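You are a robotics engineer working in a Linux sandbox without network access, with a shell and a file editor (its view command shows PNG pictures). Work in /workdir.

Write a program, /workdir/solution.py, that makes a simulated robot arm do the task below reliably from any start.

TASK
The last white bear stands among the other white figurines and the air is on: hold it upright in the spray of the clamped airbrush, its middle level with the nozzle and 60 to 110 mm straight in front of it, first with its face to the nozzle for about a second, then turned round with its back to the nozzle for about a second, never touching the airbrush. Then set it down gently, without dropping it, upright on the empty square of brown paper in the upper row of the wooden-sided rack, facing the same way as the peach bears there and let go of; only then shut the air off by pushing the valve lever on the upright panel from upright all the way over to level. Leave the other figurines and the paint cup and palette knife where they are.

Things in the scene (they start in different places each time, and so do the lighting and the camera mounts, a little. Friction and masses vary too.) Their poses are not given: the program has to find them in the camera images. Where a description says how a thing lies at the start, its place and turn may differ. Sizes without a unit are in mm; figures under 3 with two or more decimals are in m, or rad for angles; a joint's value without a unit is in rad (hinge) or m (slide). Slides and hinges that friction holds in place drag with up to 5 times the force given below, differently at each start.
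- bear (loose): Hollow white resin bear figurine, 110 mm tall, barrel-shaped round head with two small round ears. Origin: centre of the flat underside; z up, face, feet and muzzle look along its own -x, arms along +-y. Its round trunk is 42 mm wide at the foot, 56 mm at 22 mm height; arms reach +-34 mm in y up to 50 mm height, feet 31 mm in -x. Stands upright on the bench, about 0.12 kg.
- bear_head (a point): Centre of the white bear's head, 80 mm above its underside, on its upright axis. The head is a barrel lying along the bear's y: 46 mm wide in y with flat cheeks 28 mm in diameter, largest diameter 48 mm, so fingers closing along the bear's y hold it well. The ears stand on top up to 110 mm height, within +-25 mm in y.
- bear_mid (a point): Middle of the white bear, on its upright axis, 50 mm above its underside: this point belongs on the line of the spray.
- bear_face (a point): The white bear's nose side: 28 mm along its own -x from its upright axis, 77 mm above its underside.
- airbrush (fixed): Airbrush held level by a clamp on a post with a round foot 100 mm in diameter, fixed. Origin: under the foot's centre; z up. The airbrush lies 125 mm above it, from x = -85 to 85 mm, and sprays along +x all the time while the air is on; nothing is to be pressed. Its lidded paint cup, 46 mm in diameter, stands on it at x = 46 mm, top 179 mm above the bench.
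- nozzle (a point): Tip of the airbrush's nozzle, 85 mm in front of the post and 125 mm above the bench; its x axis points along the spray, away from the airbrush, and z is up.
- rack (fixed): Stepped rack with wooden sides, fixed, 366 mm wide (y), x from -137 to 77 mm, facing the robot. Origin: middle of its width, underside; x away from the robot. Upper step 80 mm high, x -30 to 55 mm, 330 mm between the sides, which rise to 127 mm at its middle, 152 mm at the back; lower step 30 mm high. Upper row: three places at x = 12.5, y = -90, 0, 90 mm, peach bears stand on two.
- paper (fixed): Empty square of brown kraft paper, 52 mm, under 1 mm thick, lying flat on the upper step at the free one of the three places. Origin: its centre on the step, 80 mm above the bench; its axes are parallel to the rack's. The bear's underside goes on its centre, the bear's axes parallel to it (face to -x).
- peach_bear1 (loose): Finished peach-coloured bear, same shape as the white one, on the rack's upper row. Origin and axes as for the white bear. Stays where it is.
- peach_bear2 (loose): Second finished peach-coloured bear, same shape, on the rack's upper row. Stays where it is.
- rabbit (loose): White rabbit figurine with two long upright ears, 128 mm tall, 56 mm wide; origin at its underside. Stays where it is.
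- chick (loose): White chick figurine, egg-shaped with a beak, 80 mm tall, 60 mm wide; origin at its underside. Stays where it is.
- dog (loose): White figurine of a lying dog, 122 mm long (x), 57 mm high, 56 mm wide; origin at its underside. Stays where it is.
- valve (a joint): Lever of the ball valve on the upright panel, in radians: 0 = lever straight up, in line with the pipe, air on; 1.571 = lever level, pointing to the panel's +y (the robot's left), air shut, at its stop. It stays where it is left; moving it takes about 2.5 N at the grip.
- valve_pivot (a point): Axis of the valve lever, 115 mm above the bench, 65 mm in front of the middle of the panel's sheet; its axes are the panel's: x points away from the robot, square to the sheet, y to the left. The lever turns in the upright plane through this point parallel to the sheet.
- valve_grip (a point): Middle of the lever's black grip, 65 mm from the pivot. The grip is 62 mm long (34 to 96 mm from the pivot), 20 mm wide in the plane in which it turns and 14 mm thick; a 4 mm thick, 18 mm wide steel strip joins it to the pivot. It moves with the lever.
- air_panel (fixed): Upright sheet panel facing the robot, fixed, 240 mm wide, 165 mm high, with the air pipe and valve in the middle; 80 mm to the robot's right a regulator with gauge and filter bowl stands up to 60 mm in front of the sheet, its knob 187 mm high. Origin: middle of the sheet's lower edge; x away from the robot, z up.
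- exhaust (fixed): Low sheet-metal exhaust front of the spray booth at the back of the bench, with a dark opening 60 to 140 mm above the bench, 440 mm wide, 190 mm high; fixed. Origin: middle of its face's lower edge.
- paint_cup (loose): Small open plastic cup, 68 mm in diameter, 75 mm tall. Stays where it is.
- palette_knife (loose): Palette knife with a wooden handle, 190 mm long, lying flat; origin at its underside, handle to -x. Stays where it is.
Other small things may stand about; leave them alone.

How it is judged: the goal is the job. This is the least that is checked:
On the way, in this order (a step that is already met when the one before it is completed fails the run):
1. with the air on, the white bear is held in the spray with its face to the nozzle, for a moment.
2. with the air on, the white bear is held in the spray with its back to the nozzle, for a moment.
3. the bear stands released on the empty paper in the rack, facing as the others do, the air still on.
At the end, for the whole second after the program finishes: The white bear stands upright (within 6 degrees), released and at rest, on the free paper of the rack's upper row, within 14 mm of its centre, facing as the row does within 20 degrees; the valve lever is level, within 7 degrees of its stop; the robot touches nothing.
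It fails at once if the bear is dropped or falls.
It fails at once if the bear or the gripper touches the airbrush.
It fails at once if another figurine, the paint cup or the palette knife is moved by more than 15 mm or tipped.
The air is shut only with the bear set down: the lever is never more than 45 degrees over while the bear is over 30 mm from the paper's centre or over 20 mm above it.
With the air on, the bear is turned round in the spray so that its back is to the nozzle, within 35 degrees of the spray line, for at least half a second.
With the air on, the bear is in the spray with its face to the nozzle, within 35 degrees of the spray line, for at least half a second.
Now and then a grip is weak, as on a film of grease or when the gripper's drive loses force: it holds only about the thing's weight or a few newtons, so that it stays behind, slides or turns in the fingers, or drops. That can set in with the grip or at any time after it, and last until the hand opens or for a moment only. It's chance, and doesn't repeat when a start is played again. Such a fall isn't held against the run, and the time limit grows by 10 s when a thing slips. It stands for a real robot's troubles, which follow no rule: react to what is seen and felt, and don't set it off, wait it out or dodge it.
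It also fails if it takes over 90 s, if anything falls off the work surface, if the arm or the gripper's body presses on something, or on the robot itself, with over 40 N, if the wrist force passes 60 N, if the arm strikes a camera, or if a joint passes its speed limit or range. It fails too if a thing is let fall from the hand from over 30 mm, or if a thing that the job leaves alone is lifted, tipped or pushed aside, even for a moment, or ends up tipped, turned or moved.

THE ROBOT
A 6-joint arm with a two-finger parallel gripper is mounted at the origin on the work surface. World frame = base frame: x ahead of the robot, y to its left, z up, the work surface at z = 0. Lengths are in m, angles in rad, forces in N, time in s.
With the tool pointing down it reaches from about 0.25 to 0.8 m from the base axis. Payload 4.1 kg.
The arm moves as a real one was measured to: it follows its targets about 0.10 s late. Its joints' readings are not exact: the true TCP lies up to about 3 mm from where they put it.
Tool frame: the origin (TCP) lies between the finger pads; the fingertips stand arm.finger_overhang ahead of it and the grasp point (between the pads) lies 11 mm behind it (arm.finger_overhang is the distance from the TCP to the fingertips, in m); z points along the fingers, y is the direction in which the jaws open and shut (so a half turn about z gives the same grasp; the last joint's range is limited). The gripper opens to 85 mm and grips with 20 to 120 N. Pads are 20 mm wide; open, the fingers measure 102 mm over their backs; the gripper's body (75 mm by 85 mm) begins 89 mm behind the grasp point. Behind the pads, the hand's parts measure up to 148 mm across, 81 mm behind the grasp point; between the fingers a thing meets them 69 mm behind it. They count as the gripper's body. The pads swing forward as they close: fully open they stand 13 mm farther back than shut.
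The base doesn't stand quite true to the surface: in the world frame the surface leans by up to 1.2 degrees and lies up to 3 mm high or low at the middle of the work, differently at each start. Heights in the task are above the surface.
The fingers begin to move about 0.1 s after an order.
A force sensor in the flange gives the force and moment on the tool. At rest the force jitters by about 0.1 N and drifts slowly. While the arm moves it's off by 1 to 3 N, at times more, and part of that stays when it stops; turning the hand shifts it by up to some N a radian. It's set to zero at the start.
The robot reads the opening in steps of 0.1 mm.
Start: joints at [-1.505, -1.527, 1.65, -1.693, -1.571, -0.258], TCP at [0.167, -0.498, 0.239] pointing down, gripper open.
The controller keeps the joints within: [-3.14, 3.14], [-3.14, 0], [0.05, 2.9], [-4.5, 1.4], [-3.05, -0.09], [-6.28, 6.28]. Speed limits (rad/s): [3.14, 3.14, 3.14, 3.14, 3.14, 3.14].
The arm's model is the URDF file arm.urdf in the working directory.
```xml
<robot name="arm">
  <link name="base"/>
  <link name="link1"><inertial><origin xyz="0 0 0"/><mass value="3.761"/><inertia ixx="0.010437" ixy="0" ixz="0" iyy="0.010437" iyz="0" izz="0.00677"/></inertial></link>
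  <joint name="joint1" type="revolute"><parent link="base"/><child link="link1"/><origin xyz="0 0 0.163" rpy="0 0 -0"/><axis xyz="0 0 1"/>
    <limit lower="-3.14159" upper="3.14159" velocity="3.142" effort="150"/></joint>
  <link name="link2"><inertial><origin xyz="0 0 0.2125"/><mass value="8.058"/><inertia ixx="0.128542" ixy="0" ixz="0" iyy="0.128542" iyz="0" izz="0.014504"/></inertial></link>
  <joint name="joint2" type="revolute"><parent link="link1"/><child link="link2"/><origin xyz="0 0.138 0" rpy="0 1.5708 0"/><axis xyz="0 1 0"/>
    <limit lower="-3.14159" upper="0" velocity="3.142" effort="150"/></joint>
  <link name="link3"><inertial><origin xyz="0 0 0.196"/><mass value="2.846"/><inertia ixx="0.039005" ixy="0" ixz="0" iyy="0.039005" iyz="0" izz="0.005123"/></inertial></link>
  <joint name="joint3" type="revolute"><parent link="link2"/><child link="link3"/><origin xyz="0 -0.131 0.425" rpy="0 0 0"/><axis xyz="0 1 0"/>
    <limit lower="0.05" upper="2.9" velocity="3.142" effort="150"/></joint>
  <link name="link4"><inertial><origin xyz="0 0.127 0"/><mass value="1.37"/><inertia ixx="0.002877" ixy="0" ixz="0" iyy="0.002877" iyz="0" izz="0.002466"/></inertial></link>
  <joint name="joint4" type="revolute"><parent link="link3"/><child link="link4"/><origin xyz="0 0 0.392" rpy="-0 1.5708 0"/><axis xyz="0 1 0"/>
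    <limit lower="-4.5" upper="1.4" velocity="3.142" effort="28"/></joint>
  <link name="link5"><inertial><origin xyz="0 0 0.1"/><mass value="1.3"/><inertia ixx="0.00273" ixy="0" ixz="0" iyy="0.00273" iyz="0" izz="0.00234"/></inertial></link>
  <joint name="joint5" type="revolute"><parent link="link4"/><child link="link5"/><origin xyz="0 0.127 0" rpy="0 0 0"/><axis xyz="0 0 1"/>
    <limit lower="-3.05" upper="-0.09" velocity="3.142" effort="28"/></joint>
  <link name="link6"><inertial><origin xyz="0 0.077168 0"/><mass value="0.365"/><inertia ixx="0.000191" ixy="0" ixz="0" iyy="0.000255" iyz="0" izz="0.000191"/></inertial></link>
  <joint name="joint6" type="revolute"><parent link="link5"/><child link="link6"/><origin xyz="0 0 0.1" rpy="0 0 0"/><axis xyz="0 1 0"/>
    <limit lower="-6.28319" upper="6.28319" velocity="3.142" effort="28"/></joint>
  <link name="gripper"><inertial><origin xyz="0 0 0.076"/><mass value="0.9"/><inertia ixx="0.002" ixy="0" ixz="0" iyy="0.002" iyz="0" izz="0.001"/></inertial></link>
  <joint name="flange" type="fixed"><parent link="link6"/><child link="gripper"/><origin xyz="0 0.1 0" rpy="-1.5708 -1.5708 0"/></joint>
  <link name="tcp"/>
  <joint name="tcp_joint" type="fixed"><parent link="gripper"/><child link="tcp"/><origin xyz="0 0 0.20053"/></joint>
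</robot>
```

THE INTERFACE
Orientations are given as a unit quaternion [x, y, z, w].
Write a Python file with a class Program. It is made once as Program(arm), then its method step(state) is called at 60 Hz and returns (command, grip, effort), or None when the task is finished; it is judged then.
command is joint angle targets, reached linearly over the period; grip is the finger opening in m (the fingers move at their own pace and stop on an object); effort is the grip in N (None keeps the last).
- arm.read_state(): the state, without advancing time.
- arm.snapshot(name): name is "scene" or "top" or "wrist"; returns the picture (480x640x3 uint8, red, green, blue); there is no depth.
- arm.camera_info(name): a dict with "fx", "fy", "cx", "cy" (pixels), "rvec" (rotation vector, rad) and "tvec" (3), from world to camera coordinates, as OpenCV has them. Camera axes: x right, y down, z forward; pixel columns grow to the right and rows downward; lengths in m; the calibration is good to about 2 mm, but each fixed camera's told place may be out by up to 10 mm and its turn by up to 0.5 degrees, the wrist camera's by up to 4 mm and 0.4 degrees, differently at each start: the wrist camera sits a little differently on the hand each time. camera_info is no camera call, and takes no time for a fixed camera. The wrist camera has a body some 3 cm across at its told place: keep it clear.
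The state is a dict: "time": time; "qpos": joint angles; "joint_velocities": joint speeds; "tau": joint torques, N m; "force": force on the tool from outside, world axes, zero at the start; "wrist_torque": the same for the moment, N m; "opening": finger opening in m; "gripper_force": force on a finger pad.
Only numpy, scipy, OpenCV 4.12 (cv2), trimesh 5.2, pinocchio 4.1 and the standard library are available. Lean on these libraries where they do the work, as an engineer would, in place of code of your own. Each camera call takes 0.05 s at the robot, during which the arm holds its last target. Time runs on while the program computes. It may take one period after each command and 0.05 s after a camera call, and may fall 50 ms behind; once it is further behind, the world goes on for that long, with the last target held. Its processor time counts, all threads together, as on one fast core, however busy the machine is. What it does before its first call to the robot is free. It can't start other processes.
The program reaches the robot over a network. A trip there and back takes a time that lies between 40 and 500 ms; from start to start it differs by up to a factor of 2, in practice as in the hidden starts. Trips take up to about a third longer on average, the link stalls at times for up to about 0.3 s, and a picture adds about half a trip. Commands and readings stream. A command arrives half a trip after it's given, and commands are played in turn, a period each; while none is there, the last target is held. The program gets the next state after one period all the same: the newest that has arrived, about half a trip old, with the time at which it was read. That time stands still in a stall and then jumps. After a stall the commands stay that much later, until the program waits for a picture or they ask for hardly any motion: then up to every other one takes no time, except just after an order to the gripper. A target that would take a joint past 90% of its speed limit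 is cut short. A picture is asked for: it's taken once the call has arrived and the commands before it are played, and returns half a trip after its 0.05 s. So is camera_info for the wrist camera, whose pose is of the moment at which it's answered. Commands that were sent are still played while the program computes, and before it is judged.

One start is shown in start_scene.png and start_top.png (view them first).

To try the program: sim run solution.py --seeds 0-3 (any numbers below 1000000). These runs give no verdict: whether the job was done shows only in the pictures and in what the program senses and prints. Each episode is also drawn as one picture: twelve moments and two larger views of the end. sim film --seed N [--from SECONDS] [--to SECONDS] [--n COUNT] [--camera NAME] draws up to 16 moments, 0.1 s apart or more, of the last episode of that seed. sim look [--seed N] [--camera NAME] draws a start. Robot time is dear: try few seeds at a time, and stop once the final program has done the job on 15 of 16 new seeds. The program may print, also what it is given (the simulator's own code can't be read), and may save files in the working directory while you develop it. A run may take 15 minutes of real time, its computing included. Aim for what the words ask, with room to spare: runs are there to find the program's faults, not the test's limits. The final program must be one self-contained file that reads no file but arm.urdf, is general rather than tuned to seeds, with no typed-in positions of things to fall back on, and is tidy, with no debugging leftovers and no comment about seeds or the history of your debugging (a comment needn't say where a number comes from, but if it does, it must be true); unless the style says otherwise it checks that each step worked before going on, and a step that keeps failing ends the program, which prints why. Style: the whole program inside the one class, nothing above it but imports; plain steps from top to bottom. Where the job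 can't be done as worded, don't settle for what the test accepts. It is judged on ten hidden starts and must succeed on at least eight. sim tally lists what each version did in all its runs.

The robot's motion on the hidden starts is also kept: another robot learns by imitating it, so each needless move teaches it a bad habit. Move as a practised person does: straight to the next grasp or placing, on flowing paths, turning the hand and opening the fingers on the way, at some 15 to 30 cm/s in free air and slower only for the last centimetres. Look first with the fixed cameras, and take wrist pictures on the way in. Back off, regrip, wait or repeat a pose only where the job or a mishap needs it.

View /workdir/start_scene.png

View /workdir/start_top.png

```bash
cd /workdir; ls -la; cat arm.urdf | head -5; sim --help; sim run --help; sim look --help; sim film --help; nproc; python3 --version
```

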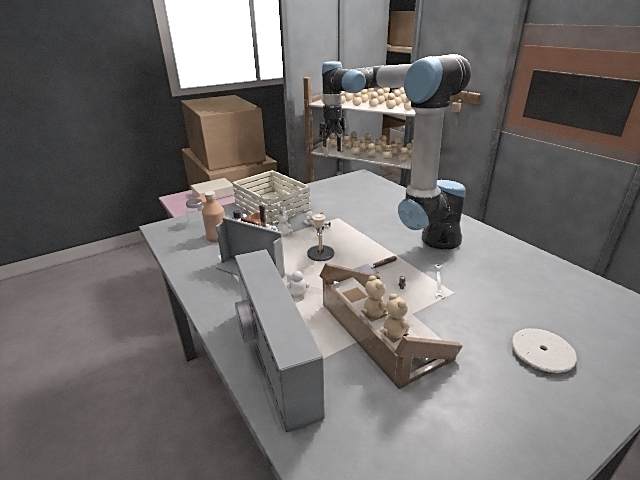

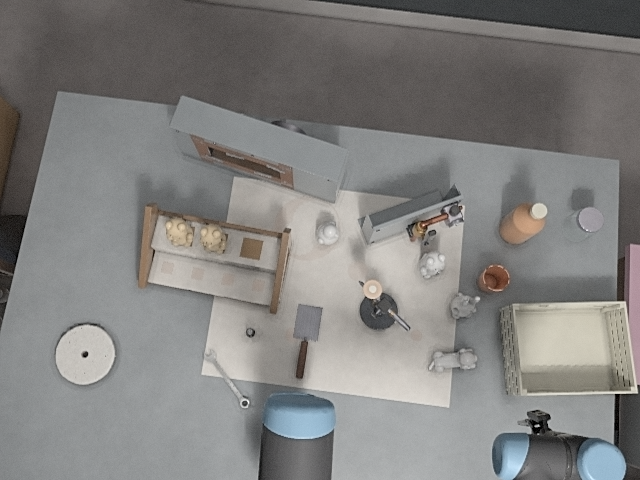

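```text
total 836
drwxr-xr-x  3 agent agent   4096 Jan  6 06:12 .
drwxr-xr-x 23 root  root    4096 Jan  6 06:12 ..
-rw-r--r--  1 agent agent   2854 Jan  1  1970 arm.urdf
drwxr-xr-x  2 agent agent   4096 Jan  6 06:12 pics
-rw-r--r--  1 agent agent 423454 Jan  1  1970 start_scene.png
-rw-r--r--  1 agent agent 411040 Jan  1  1970 start_top.png
<robot name="arm">
  <link name="base"/>
  <link name="link1"><inertial><origin xyz="0 0 0"/><mass value="3.761"/><inertia ixx="0.010437" ixy="0" ixz="0" iyy="0.010437" iyz="0" izz="0.00677"/></inertial></link>
  <joint name="joint1" type="revolute"><parent link="base"/><child link="link1"/><origin xyz="0 0 0.163" rpy="0 0 -0"/><axis xyz="0 0 1"/>
    <limit lower="-3.14159" upper="3.14159" velocity="3.142" effort="150"/></joint>
usage: sim [-h] {run,look,film,tally} ...

positional arguments:
  {run,look,film,tally}

options:
  -h, --help            show this help message and exit
usage: sim run [-h] [--seeds SEEDS] [--film] program

positional arguments:
  program

options:
  -h, --help     show this help message and exit
  --seeds SEEDS
  --film
usage: sim look [-h] [--seed SEED] [--camera CAMERA]

options:
  -h, --help       show this help message and exit
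  --seed SEED
  --camera CAMERA
usage: sim film [-h] [--seed SEED] [--from START] [--to STOP] [--n N]
                [--camera CAMERA]

options:
  -h, --help       show this help message and exit
  --seed SEED
  --from START
  --to STOP
  --n N
  --camera CAMERA
4
Python 3.13.15
```

```bash
cd /workdir; for s in 0 1 2 3 4 5; do sim look --seed $s; done; sim look --seed 0 --camera wrist; ls -la pics; sim tally
```

```text
picture: /workdir/pics/look_1.png
picture: /workdir/pics/look_2.png
picture: /workdir/pics/look_3.png
picture: /workdir/pics/look_4.png
picture: /workdir/pics/look_5.png
picture: /workdir/pics/look_6.png
picture: /workdir/pics/look_7.png
total 2880
drwxr-xr-x 2 agent agent   4096 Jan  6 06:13 .
drwxr-xr-x 3 agent agent   4096 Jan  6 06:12 ..
-rw-r--r-- 1 agent agent 423960 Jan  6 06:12 look_1.png
-rw-r--r-- 1 agent agent 428644 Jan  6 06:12 look_2.png
-rw-r--r-- 1 agent agent 414088 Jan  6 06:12 look_3.png
-rw-r--r-- 1 agent agent 416339 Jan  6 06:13 look_4.png
-rw-r--r-- 1 agent agent 424151 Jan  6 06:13 look_5.png
-rw-r--r-- 1 agent agent 429712 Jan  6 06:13 look_6.png
-rw-r--r-- 1 agent agent 390765 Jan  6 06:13 look_7.png
no runs yet
```

```bash
cd /workdir; for s in 0 1 2 3 4 5 6 7 8 9 10 11; do sim look --seed $s --camera top; done; python3 -c "
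import cv2,numpy as np
im=[cv2.imread(f'pics/look_{i}.png') for i in range(8,20)]
for k in range(2): cv2.imwrite(f'/tmp/t{k}.png',np.vstack([np.hstack(im[6*k:6*k+3]),np.hstack(im[6*k+3:6*k+6])]))
im=[cv2.imread(f'pics/look_{i}.png') for i in range(1,7)]
cv2.imwrite(f'/tmp/s0.png',np.vstack([np.hstack(im[0:3]),np.hstack(im[3:6])]))
"
```

View /tmp/t0.png

View /tmp/t1.png

View /tmp/s0.png

View /workdir/pics/look_7.png

```text
picture: /workdir/pics/look_8.png
picture: /workdir/pics/look_9.png
picture: /workdir/pics/look_10.png
picture: /workdir/pics/look_11.png
picture: /workdir/pics/look_12.png
picture: /workdir/pics/look_13.png
picture: /workdir/pics/look_14.png
picture: /workdir/pics/look_15.png
picture: /workdir/pics/look_16.png
picture: /workdir/pics/look_17.png
picture: /workdir/pics/look_18.png
picture: /workdir/pics/look_19.png
```

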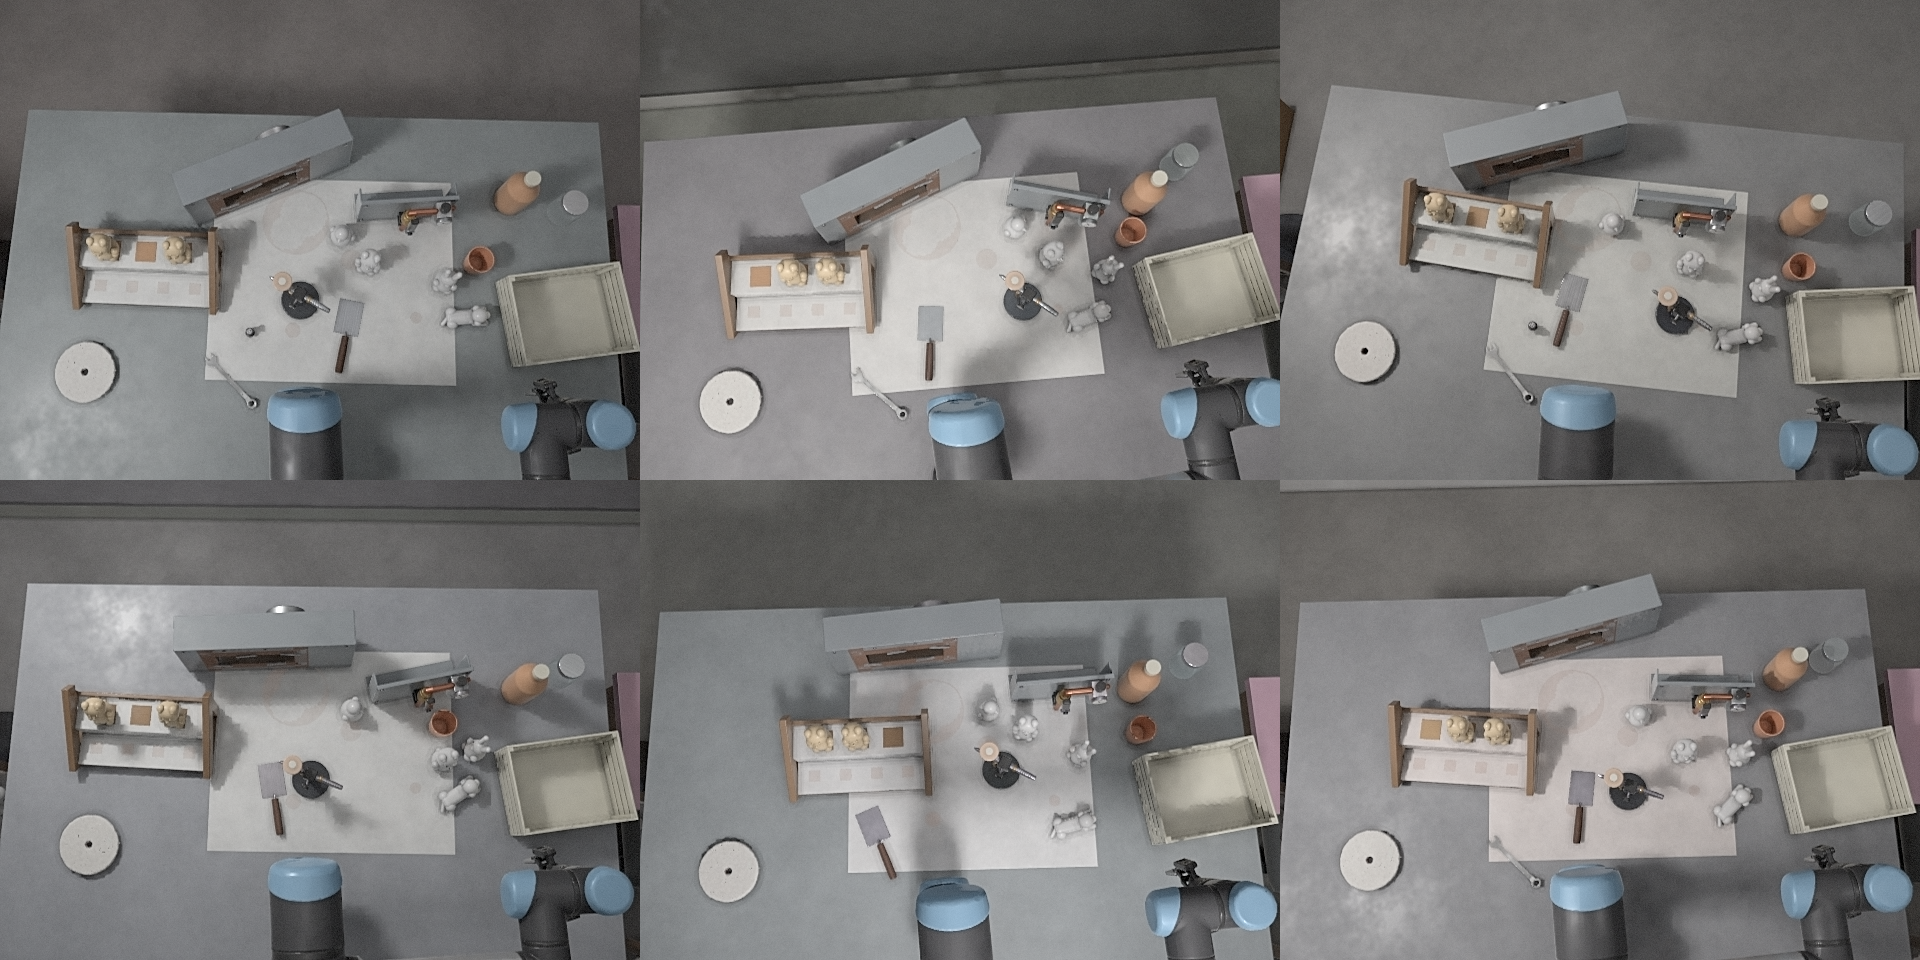

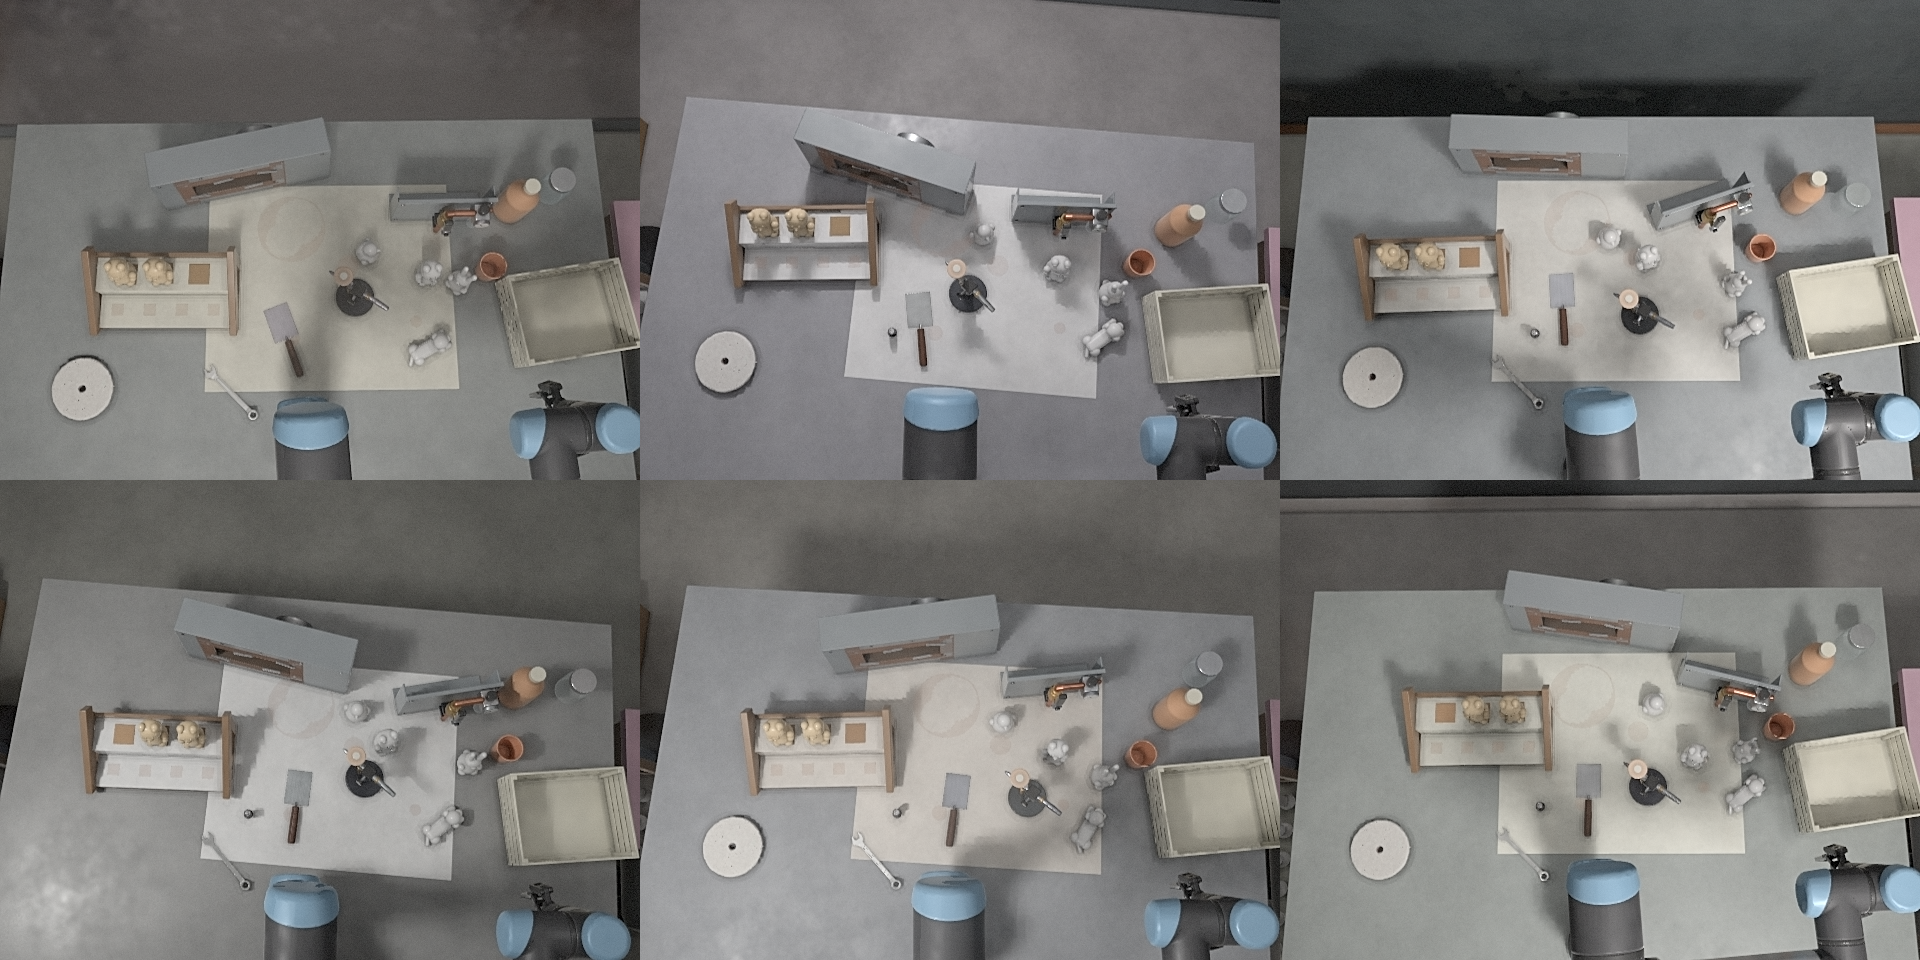

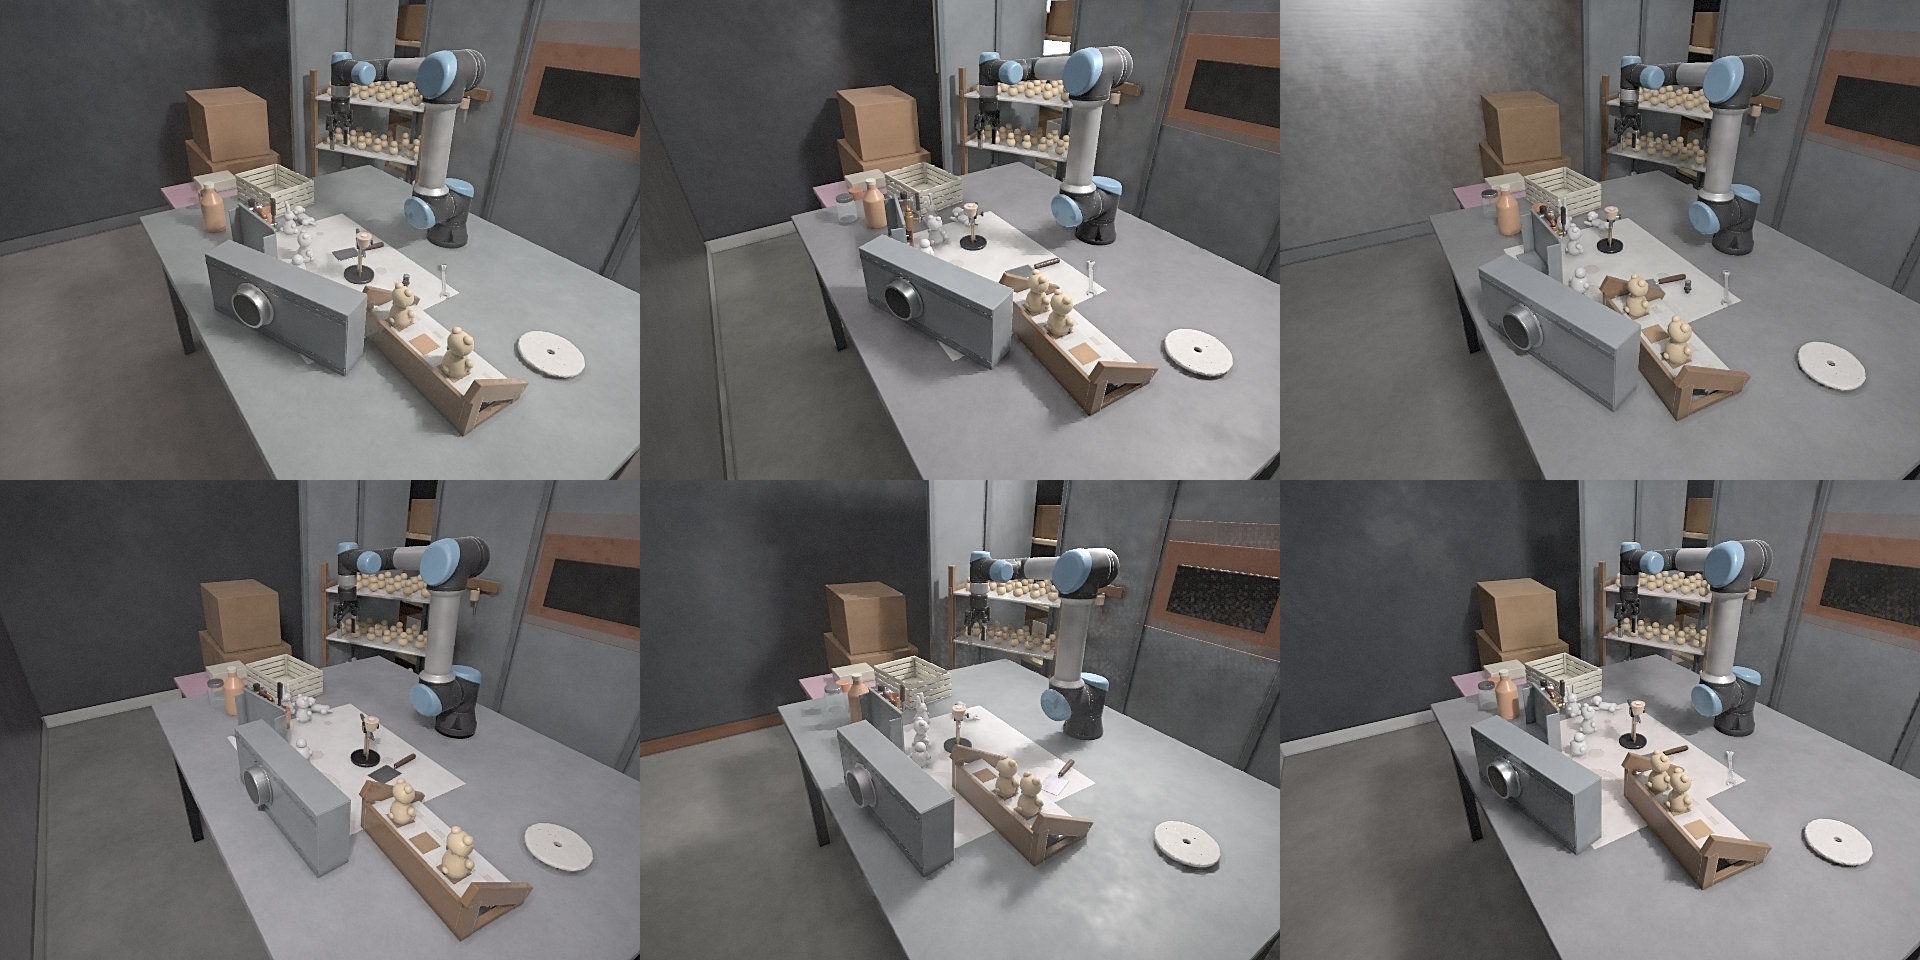

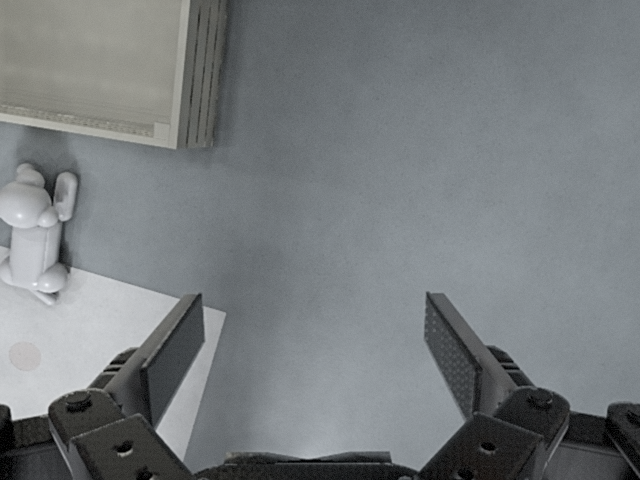

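```bash
cd /workdir; mkdir -p dev data; python3 -c "
import cv2,numpy as np
im=[cv2.resize(cv2.imread(f'pics/look_{i}.png')[160:360,260:520],None,fx=2.5,fy=2.5,interpolation=cv2.INTER_CUBIC) for i in range(8,20)]
for k in range(2): cv2.imwrite(f'/tmp/t{k}.png',np.vstack([np.hstack(im[6*k:6*k+3]),np.hstack(im[6*k+3:6*k+6])]))
"
cat > dev/p0.py <<'E'
import numpy as np, time, os
class Program:
    def __init__(s,arm):
        s.arm=arm
        print([a for a in dir(arm) if not a.startswith('_')], arm.finger_overhang, os.getcwd())
        print(arm.read_state())
        for n in ('top','scene','wrist'):
            print(n,arm.camera_info(n), arm.read_state()['time'])
            arm.snapshot(n); print(arm.read_state()['time'])
        s.n=0
    def step(s,st):
        s.n+=1
        print(st['time'],end=' ')
        if s.n>20: return None
        return st['qpos'],0.085,40
E
sim run dev/p0.py --seeds 0
```

View /tmp/t0.png

View /tmp/t1.png

```text
seed 0: ran (2.15 s)
  peaks (forces smoothed over 0.04 s; joint_speed as a share of its limit): {'wrist_N': 0.02, 'joint_speed': 0.0}
  printed:
    ['Unreachable', 'camera_info', 'finger_overhang', 'read_state', 'snapshot'] 0.008 /workdir
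    {'time': 0.0, 'qpos': array([-1.5051  , -1.527108,  1.649616, -1.6932  , -1.5708  , -0.25812 ]), 'joint_velocities': array([ 0.00053473, -0.00035459, -0.00171021,  0.00020039, -0.00145721,
           -0.0001635 ]), 'tau': array([-1.71380660e-01, -2.42883539e+01, -2.30022853e+01, -2.53743173e+00,
            1.72912582e-03,  3.93552021e-03]), 'force': array([0., 0., 0.]), 'wrist_torque': array([-4.09593247e-05, -5.76310784e-04,  3.48616387e-04]), 'gripper_force': 0.0, 'opening': 0.08536}
    top {'fx': 614.0392686068615, 'fy': 614.0392686068615, 'cx': 310.64411445322787, 'cy': 245.1645105618289, 'rvec': array([ 2.12181881, -2.08851271,  0.21414386]), 'tvec': array([-0.01326433,  0.56459096,  1.52367678])} 0.0
    0.1
    scene {'fx': 400.92008476266335, 'fy': 400.92008476266335, 'cx': 324.36804646231764, 'cy': 251.62569230020438, 'rvec': array([ 0.69627263,  2.43622179, -1.3239264 ]), 'tvec': array([ 0.45683089, -0.04543139,  1.52085562])} 0.1
    0.2167
    wrist {'fx': 477.7542306104131, 'fy': 477.7542306104131, 'cx': 322.4114956158137, 'cy': 243.60960422906524, 'rvec': array([-0.49790155,  3.04595222,  0.3453659 ]), 'tvec': array([-0.00438659,  0.48084814,  0.54179662])} 0.2667
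    0.425
    0.425 0.4333 0.45 0.475 0.4833 0.5083 0.5167 0.5333 0.55 0.5667 0.5833 0.6 0.6167 0.625 0.65 0.6667 0.6833 0.6917 0.7167 0.7167 0.7167 
seed 0 drawn, picture: /workdir/pics/film_1_0.png
1 run
```

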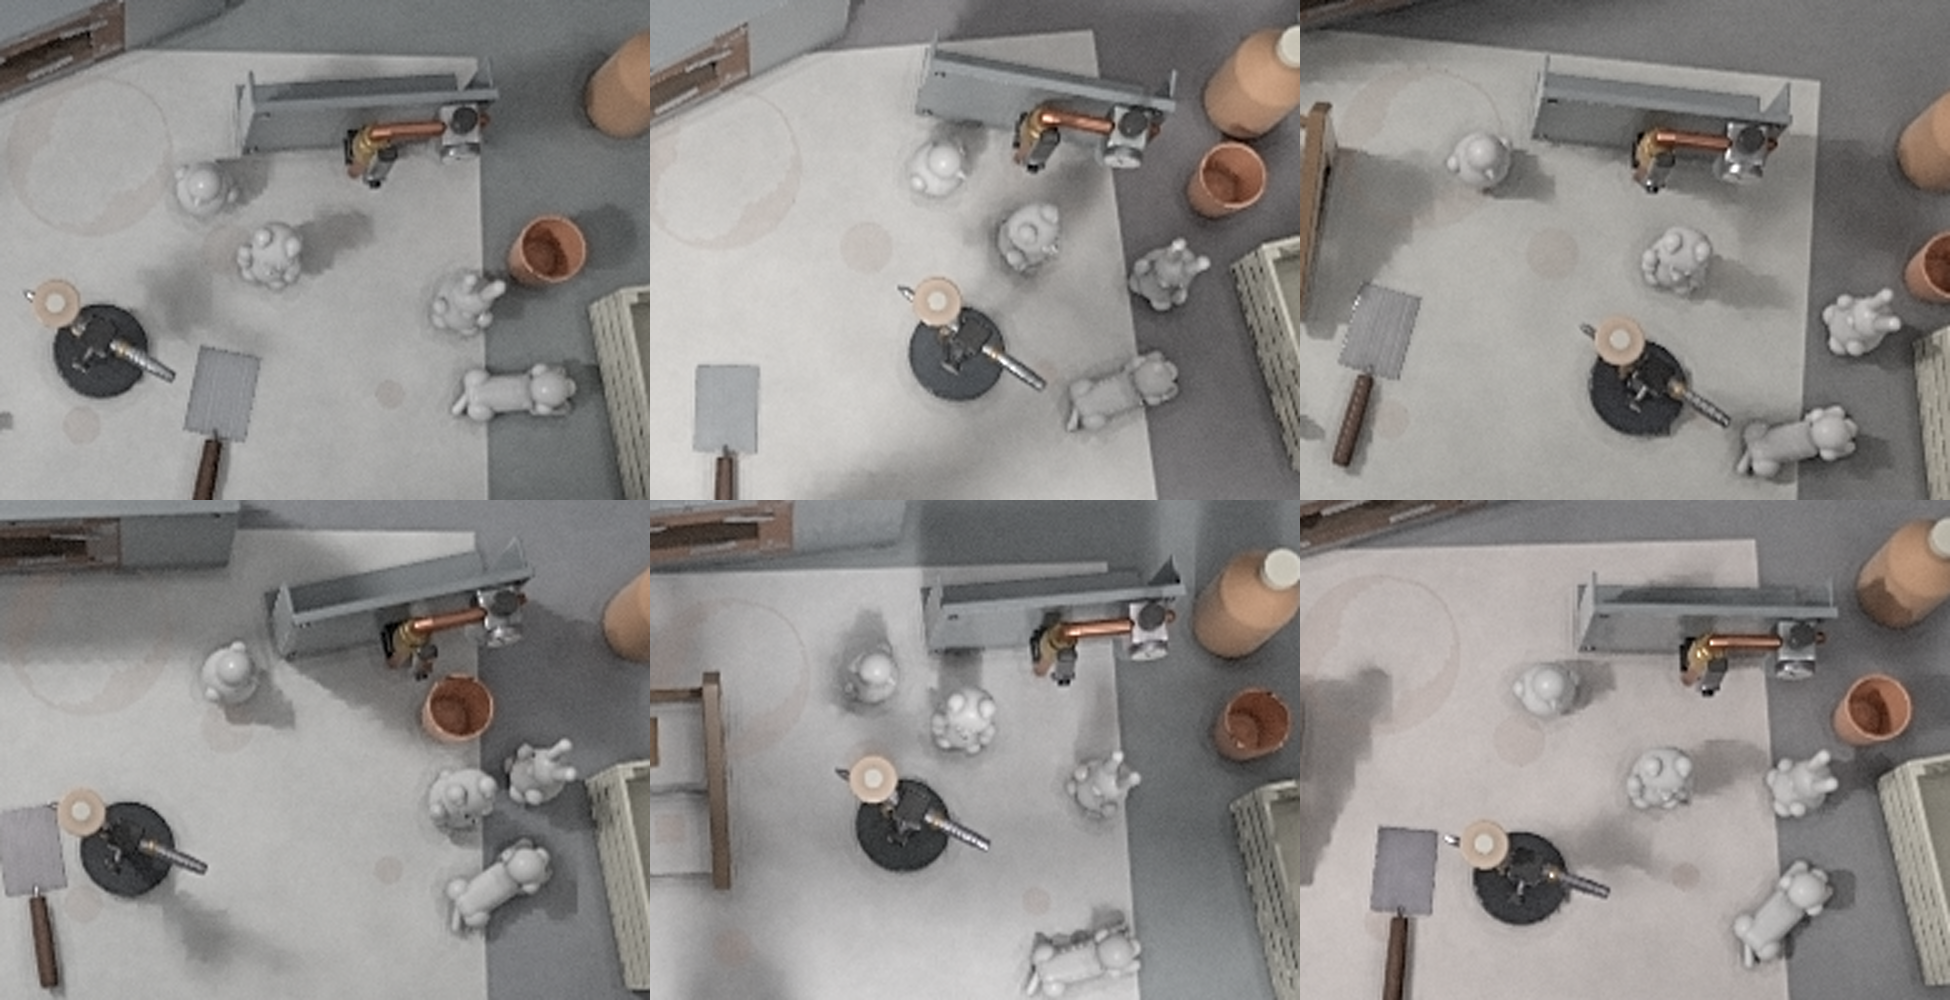

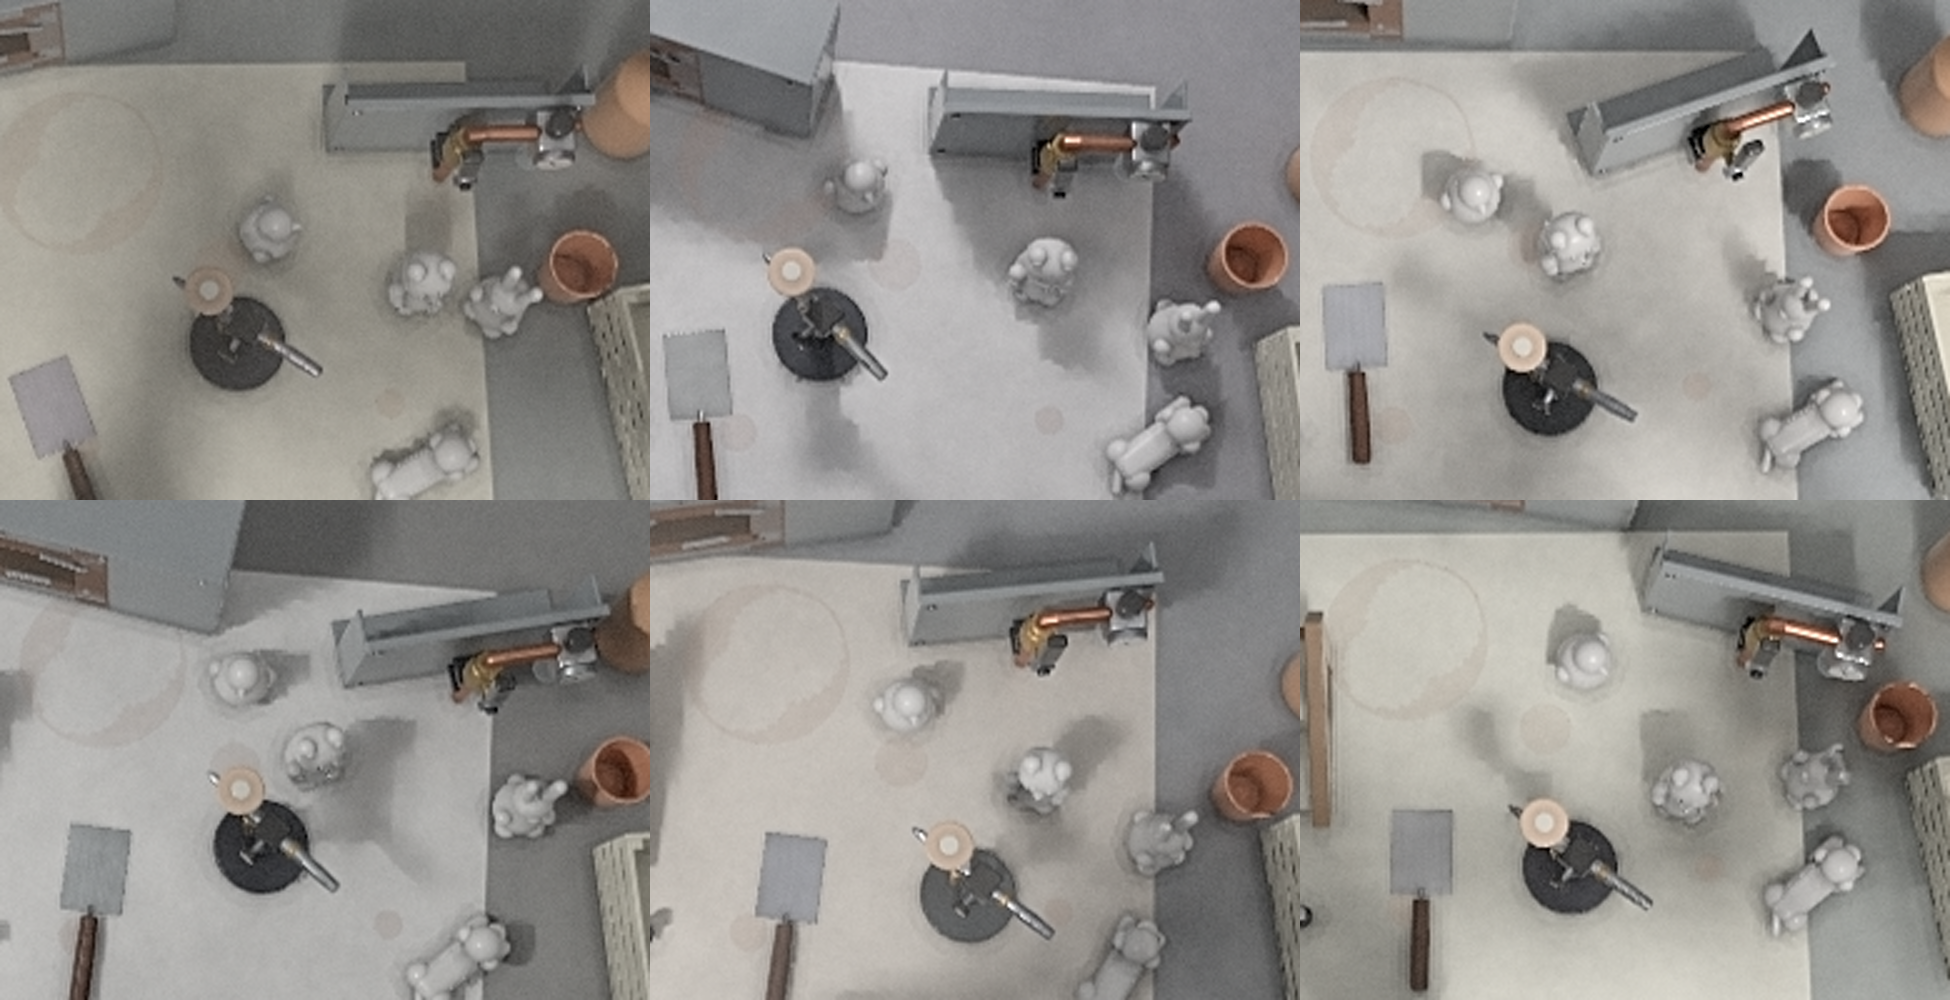

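```bash
cd /workdir; cat > dev/k.py <<'E'
import numpy as np, pinocchio as pin, cv2
np.set_printoptions(precision=4,suppress=True,linewidth=150)
m=pin.buildModelFromUrdf('/workdir/arm.urdf'); d=m.createData(); f=m.getFrameId('tcp')
def fk(q):
    pin.framesForwardKinematics(m,d,np.array(q,float)); return d.oMf[f].homogeneous.copy()
def cam(r,t):
    T=np.eye(4);T[:3,:3]=cv2.Rodrigues(np.array(r))[0];T[:3,3]=t;return np.linalg.inv(T)
if __name__=='__main__':
    T=fk([-1.5051  , -1.527108,  1.649616, -1.6932  , -1.5708  , -0.25812 ]);print(T)
    C=cam([-0.49790155,  3.04595222,  0.3453659 ],[-0.00438659,  0.48084814,  0.54179662]);print(C);print(np.linalg.inv(T)@C)
    print(cam([ 2.12181881, -2.08851271,  0.21414386],[-0.01326433,  0.56459096,  1.52367678]))
    print(cam([ 0.69627263,  2.43622179, -1.3239264 ],[ 0.45683089, -0.04543139,  1.52085562]))
    C=cam([ 2.12181881, -2.08851271,  0.21414386],[-0.01326433,  0.56459096,  1.52367678])
    for n,u,v,z in [('bear',368,261,.07),('foot',300,300,0),('paper',146,251,.08),('lever',412,225,.18),('rabbit',447,280,.06),('dog',465,317,.03),('chick',342,235,.05),('exh',270,200,0)]:
        r=C[:3,:3]@[(u-310.6)/614,(v-245.2)/614,1];print(n,C[:3,3]+r*(z-C[2,3])/r[2])
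E
python3 dev/k.py
```

```text
[[ 0.3182 -0.948  -0.      0.167 ]
 [-0.948  -0.3182  0.0001 -0.4977]
 [-0.0001 -0.     -1.      0.2391]
 [ 0.      0.      0.      1.    ]]
[[-0.948  -0.3104 -0.0709  0.1835]
 [-0.3184  0.9239  0.2123 -0.5607]
 [-0.0004  0.2238 -0.9746  0.4204]
 [ 0.      0.      0.      1.    ]]
[[ 0.0002 -0.9747 -0.2237  0.0649]
 [ 1.      0.0003 -0.0003  0.0044]
 [ 0.0004 -0.2237  0.9747 -0.1813]
 [ 0.      0.      0.      1.    ]]
[[ 0.0166 -0.9774  0.2105  0.2313]
 [-0.9998 -0.0146  0.0111 -0.0219]
 [-0.0078 -0.2107 -0.9775  1.6083]
 [ 0.      0.      0.      1.    ]]
[[-0.844   0.2776 -0.4589  1.0961]
 [ 0.5361  0.4633 -0.7057  0.8494]
 [ 0.0167 -0.8416 -0.5399  0.7752]
 [ 0.      0.      0.      1.    ]]
bear [ 0.5236 -0.1513  0.07  ]
foot [0.4299 0.0218 0.    ]
paper [0.5391 0.4143 0.08  ]
lever [ 0.592  -0.2476  0.18  ]
rabbit [ 0.4794 -0.3528  0.06  ]
dog [ 0.3891 -0.4023  0.03  ]
chick [ 0.5953 -0.0855  0.05  ]
exh [0.702 0.109 0.   ]
```

```bash
cd /workdir; cat > dev/p1.py <<'E'
import numpy as np, pickle, glob
class Program:
    def __init__(s,arm):
        D={n:(arm.snapshot(n),arm.camera_info(n)) for n in ('top','scene')}
        import zlib
        k=zlib.crc32(D['top'][1]['tvec'].tobytes())
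        pickle.dump(D,open(f'data/fix_{k}.pkl','wb')); print(k)
    def step(s,st): return None
E
sim run dev/p1.py --seeds 0-23 | grep -v -e peaks -e printed -e drawn | paste - - | tee data/fix.txt
```

```text
seed 0: ran (1.61 s, 0.07 s of it while the program computed)	    3167631438
seed 1: ran (1.54 s)	    1628762978
seed 2: ran (1.67 s)	    1569657927
seed 3: ran (1.55 s)	    3054240695
seed 4: ran (1.53 s)	    3395124073
seed 5: ran (1.78 s, 0.06 s of it while the program computed)	    1259664825
seed 6: ran (1.7 s, 0.16 s of it while the program computed)	    1078351184
seed 7: ran (1.65 s, 0.12 s of it while the program computed)	    4012734409
seed 8: ran (1.57 s)	    1876574430
seed 9: ran (1.57 s)	    3999445211
seed 10: ran (1.57 s)	    2873938976
seed 11: ran (1.53 s)	    1611630801
seed 12: ran (1.53 s)	    2474966848
seed 13: ran (1.55 s)	    1917905067
seed 14: ran (1.53 s)	    3143513548
seed 15: ran (1.56 s)	    2880189617
seed 16: ran (1.55 s)	    828039585
seed 17: ran (1.58 s)	    3471385050
seed 18: ran (1.54 s)	    453979331
seed 19: ran (1.69 s)	    2780412196
seed 20: ran (1.53 s)	    2860722245
seed 21: ran (1.54 s)	    1083431137
seed 22: ran (1.58 s)	    1994729463
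seed 23: ran (1.54 s)	    2294788210
24 run
```

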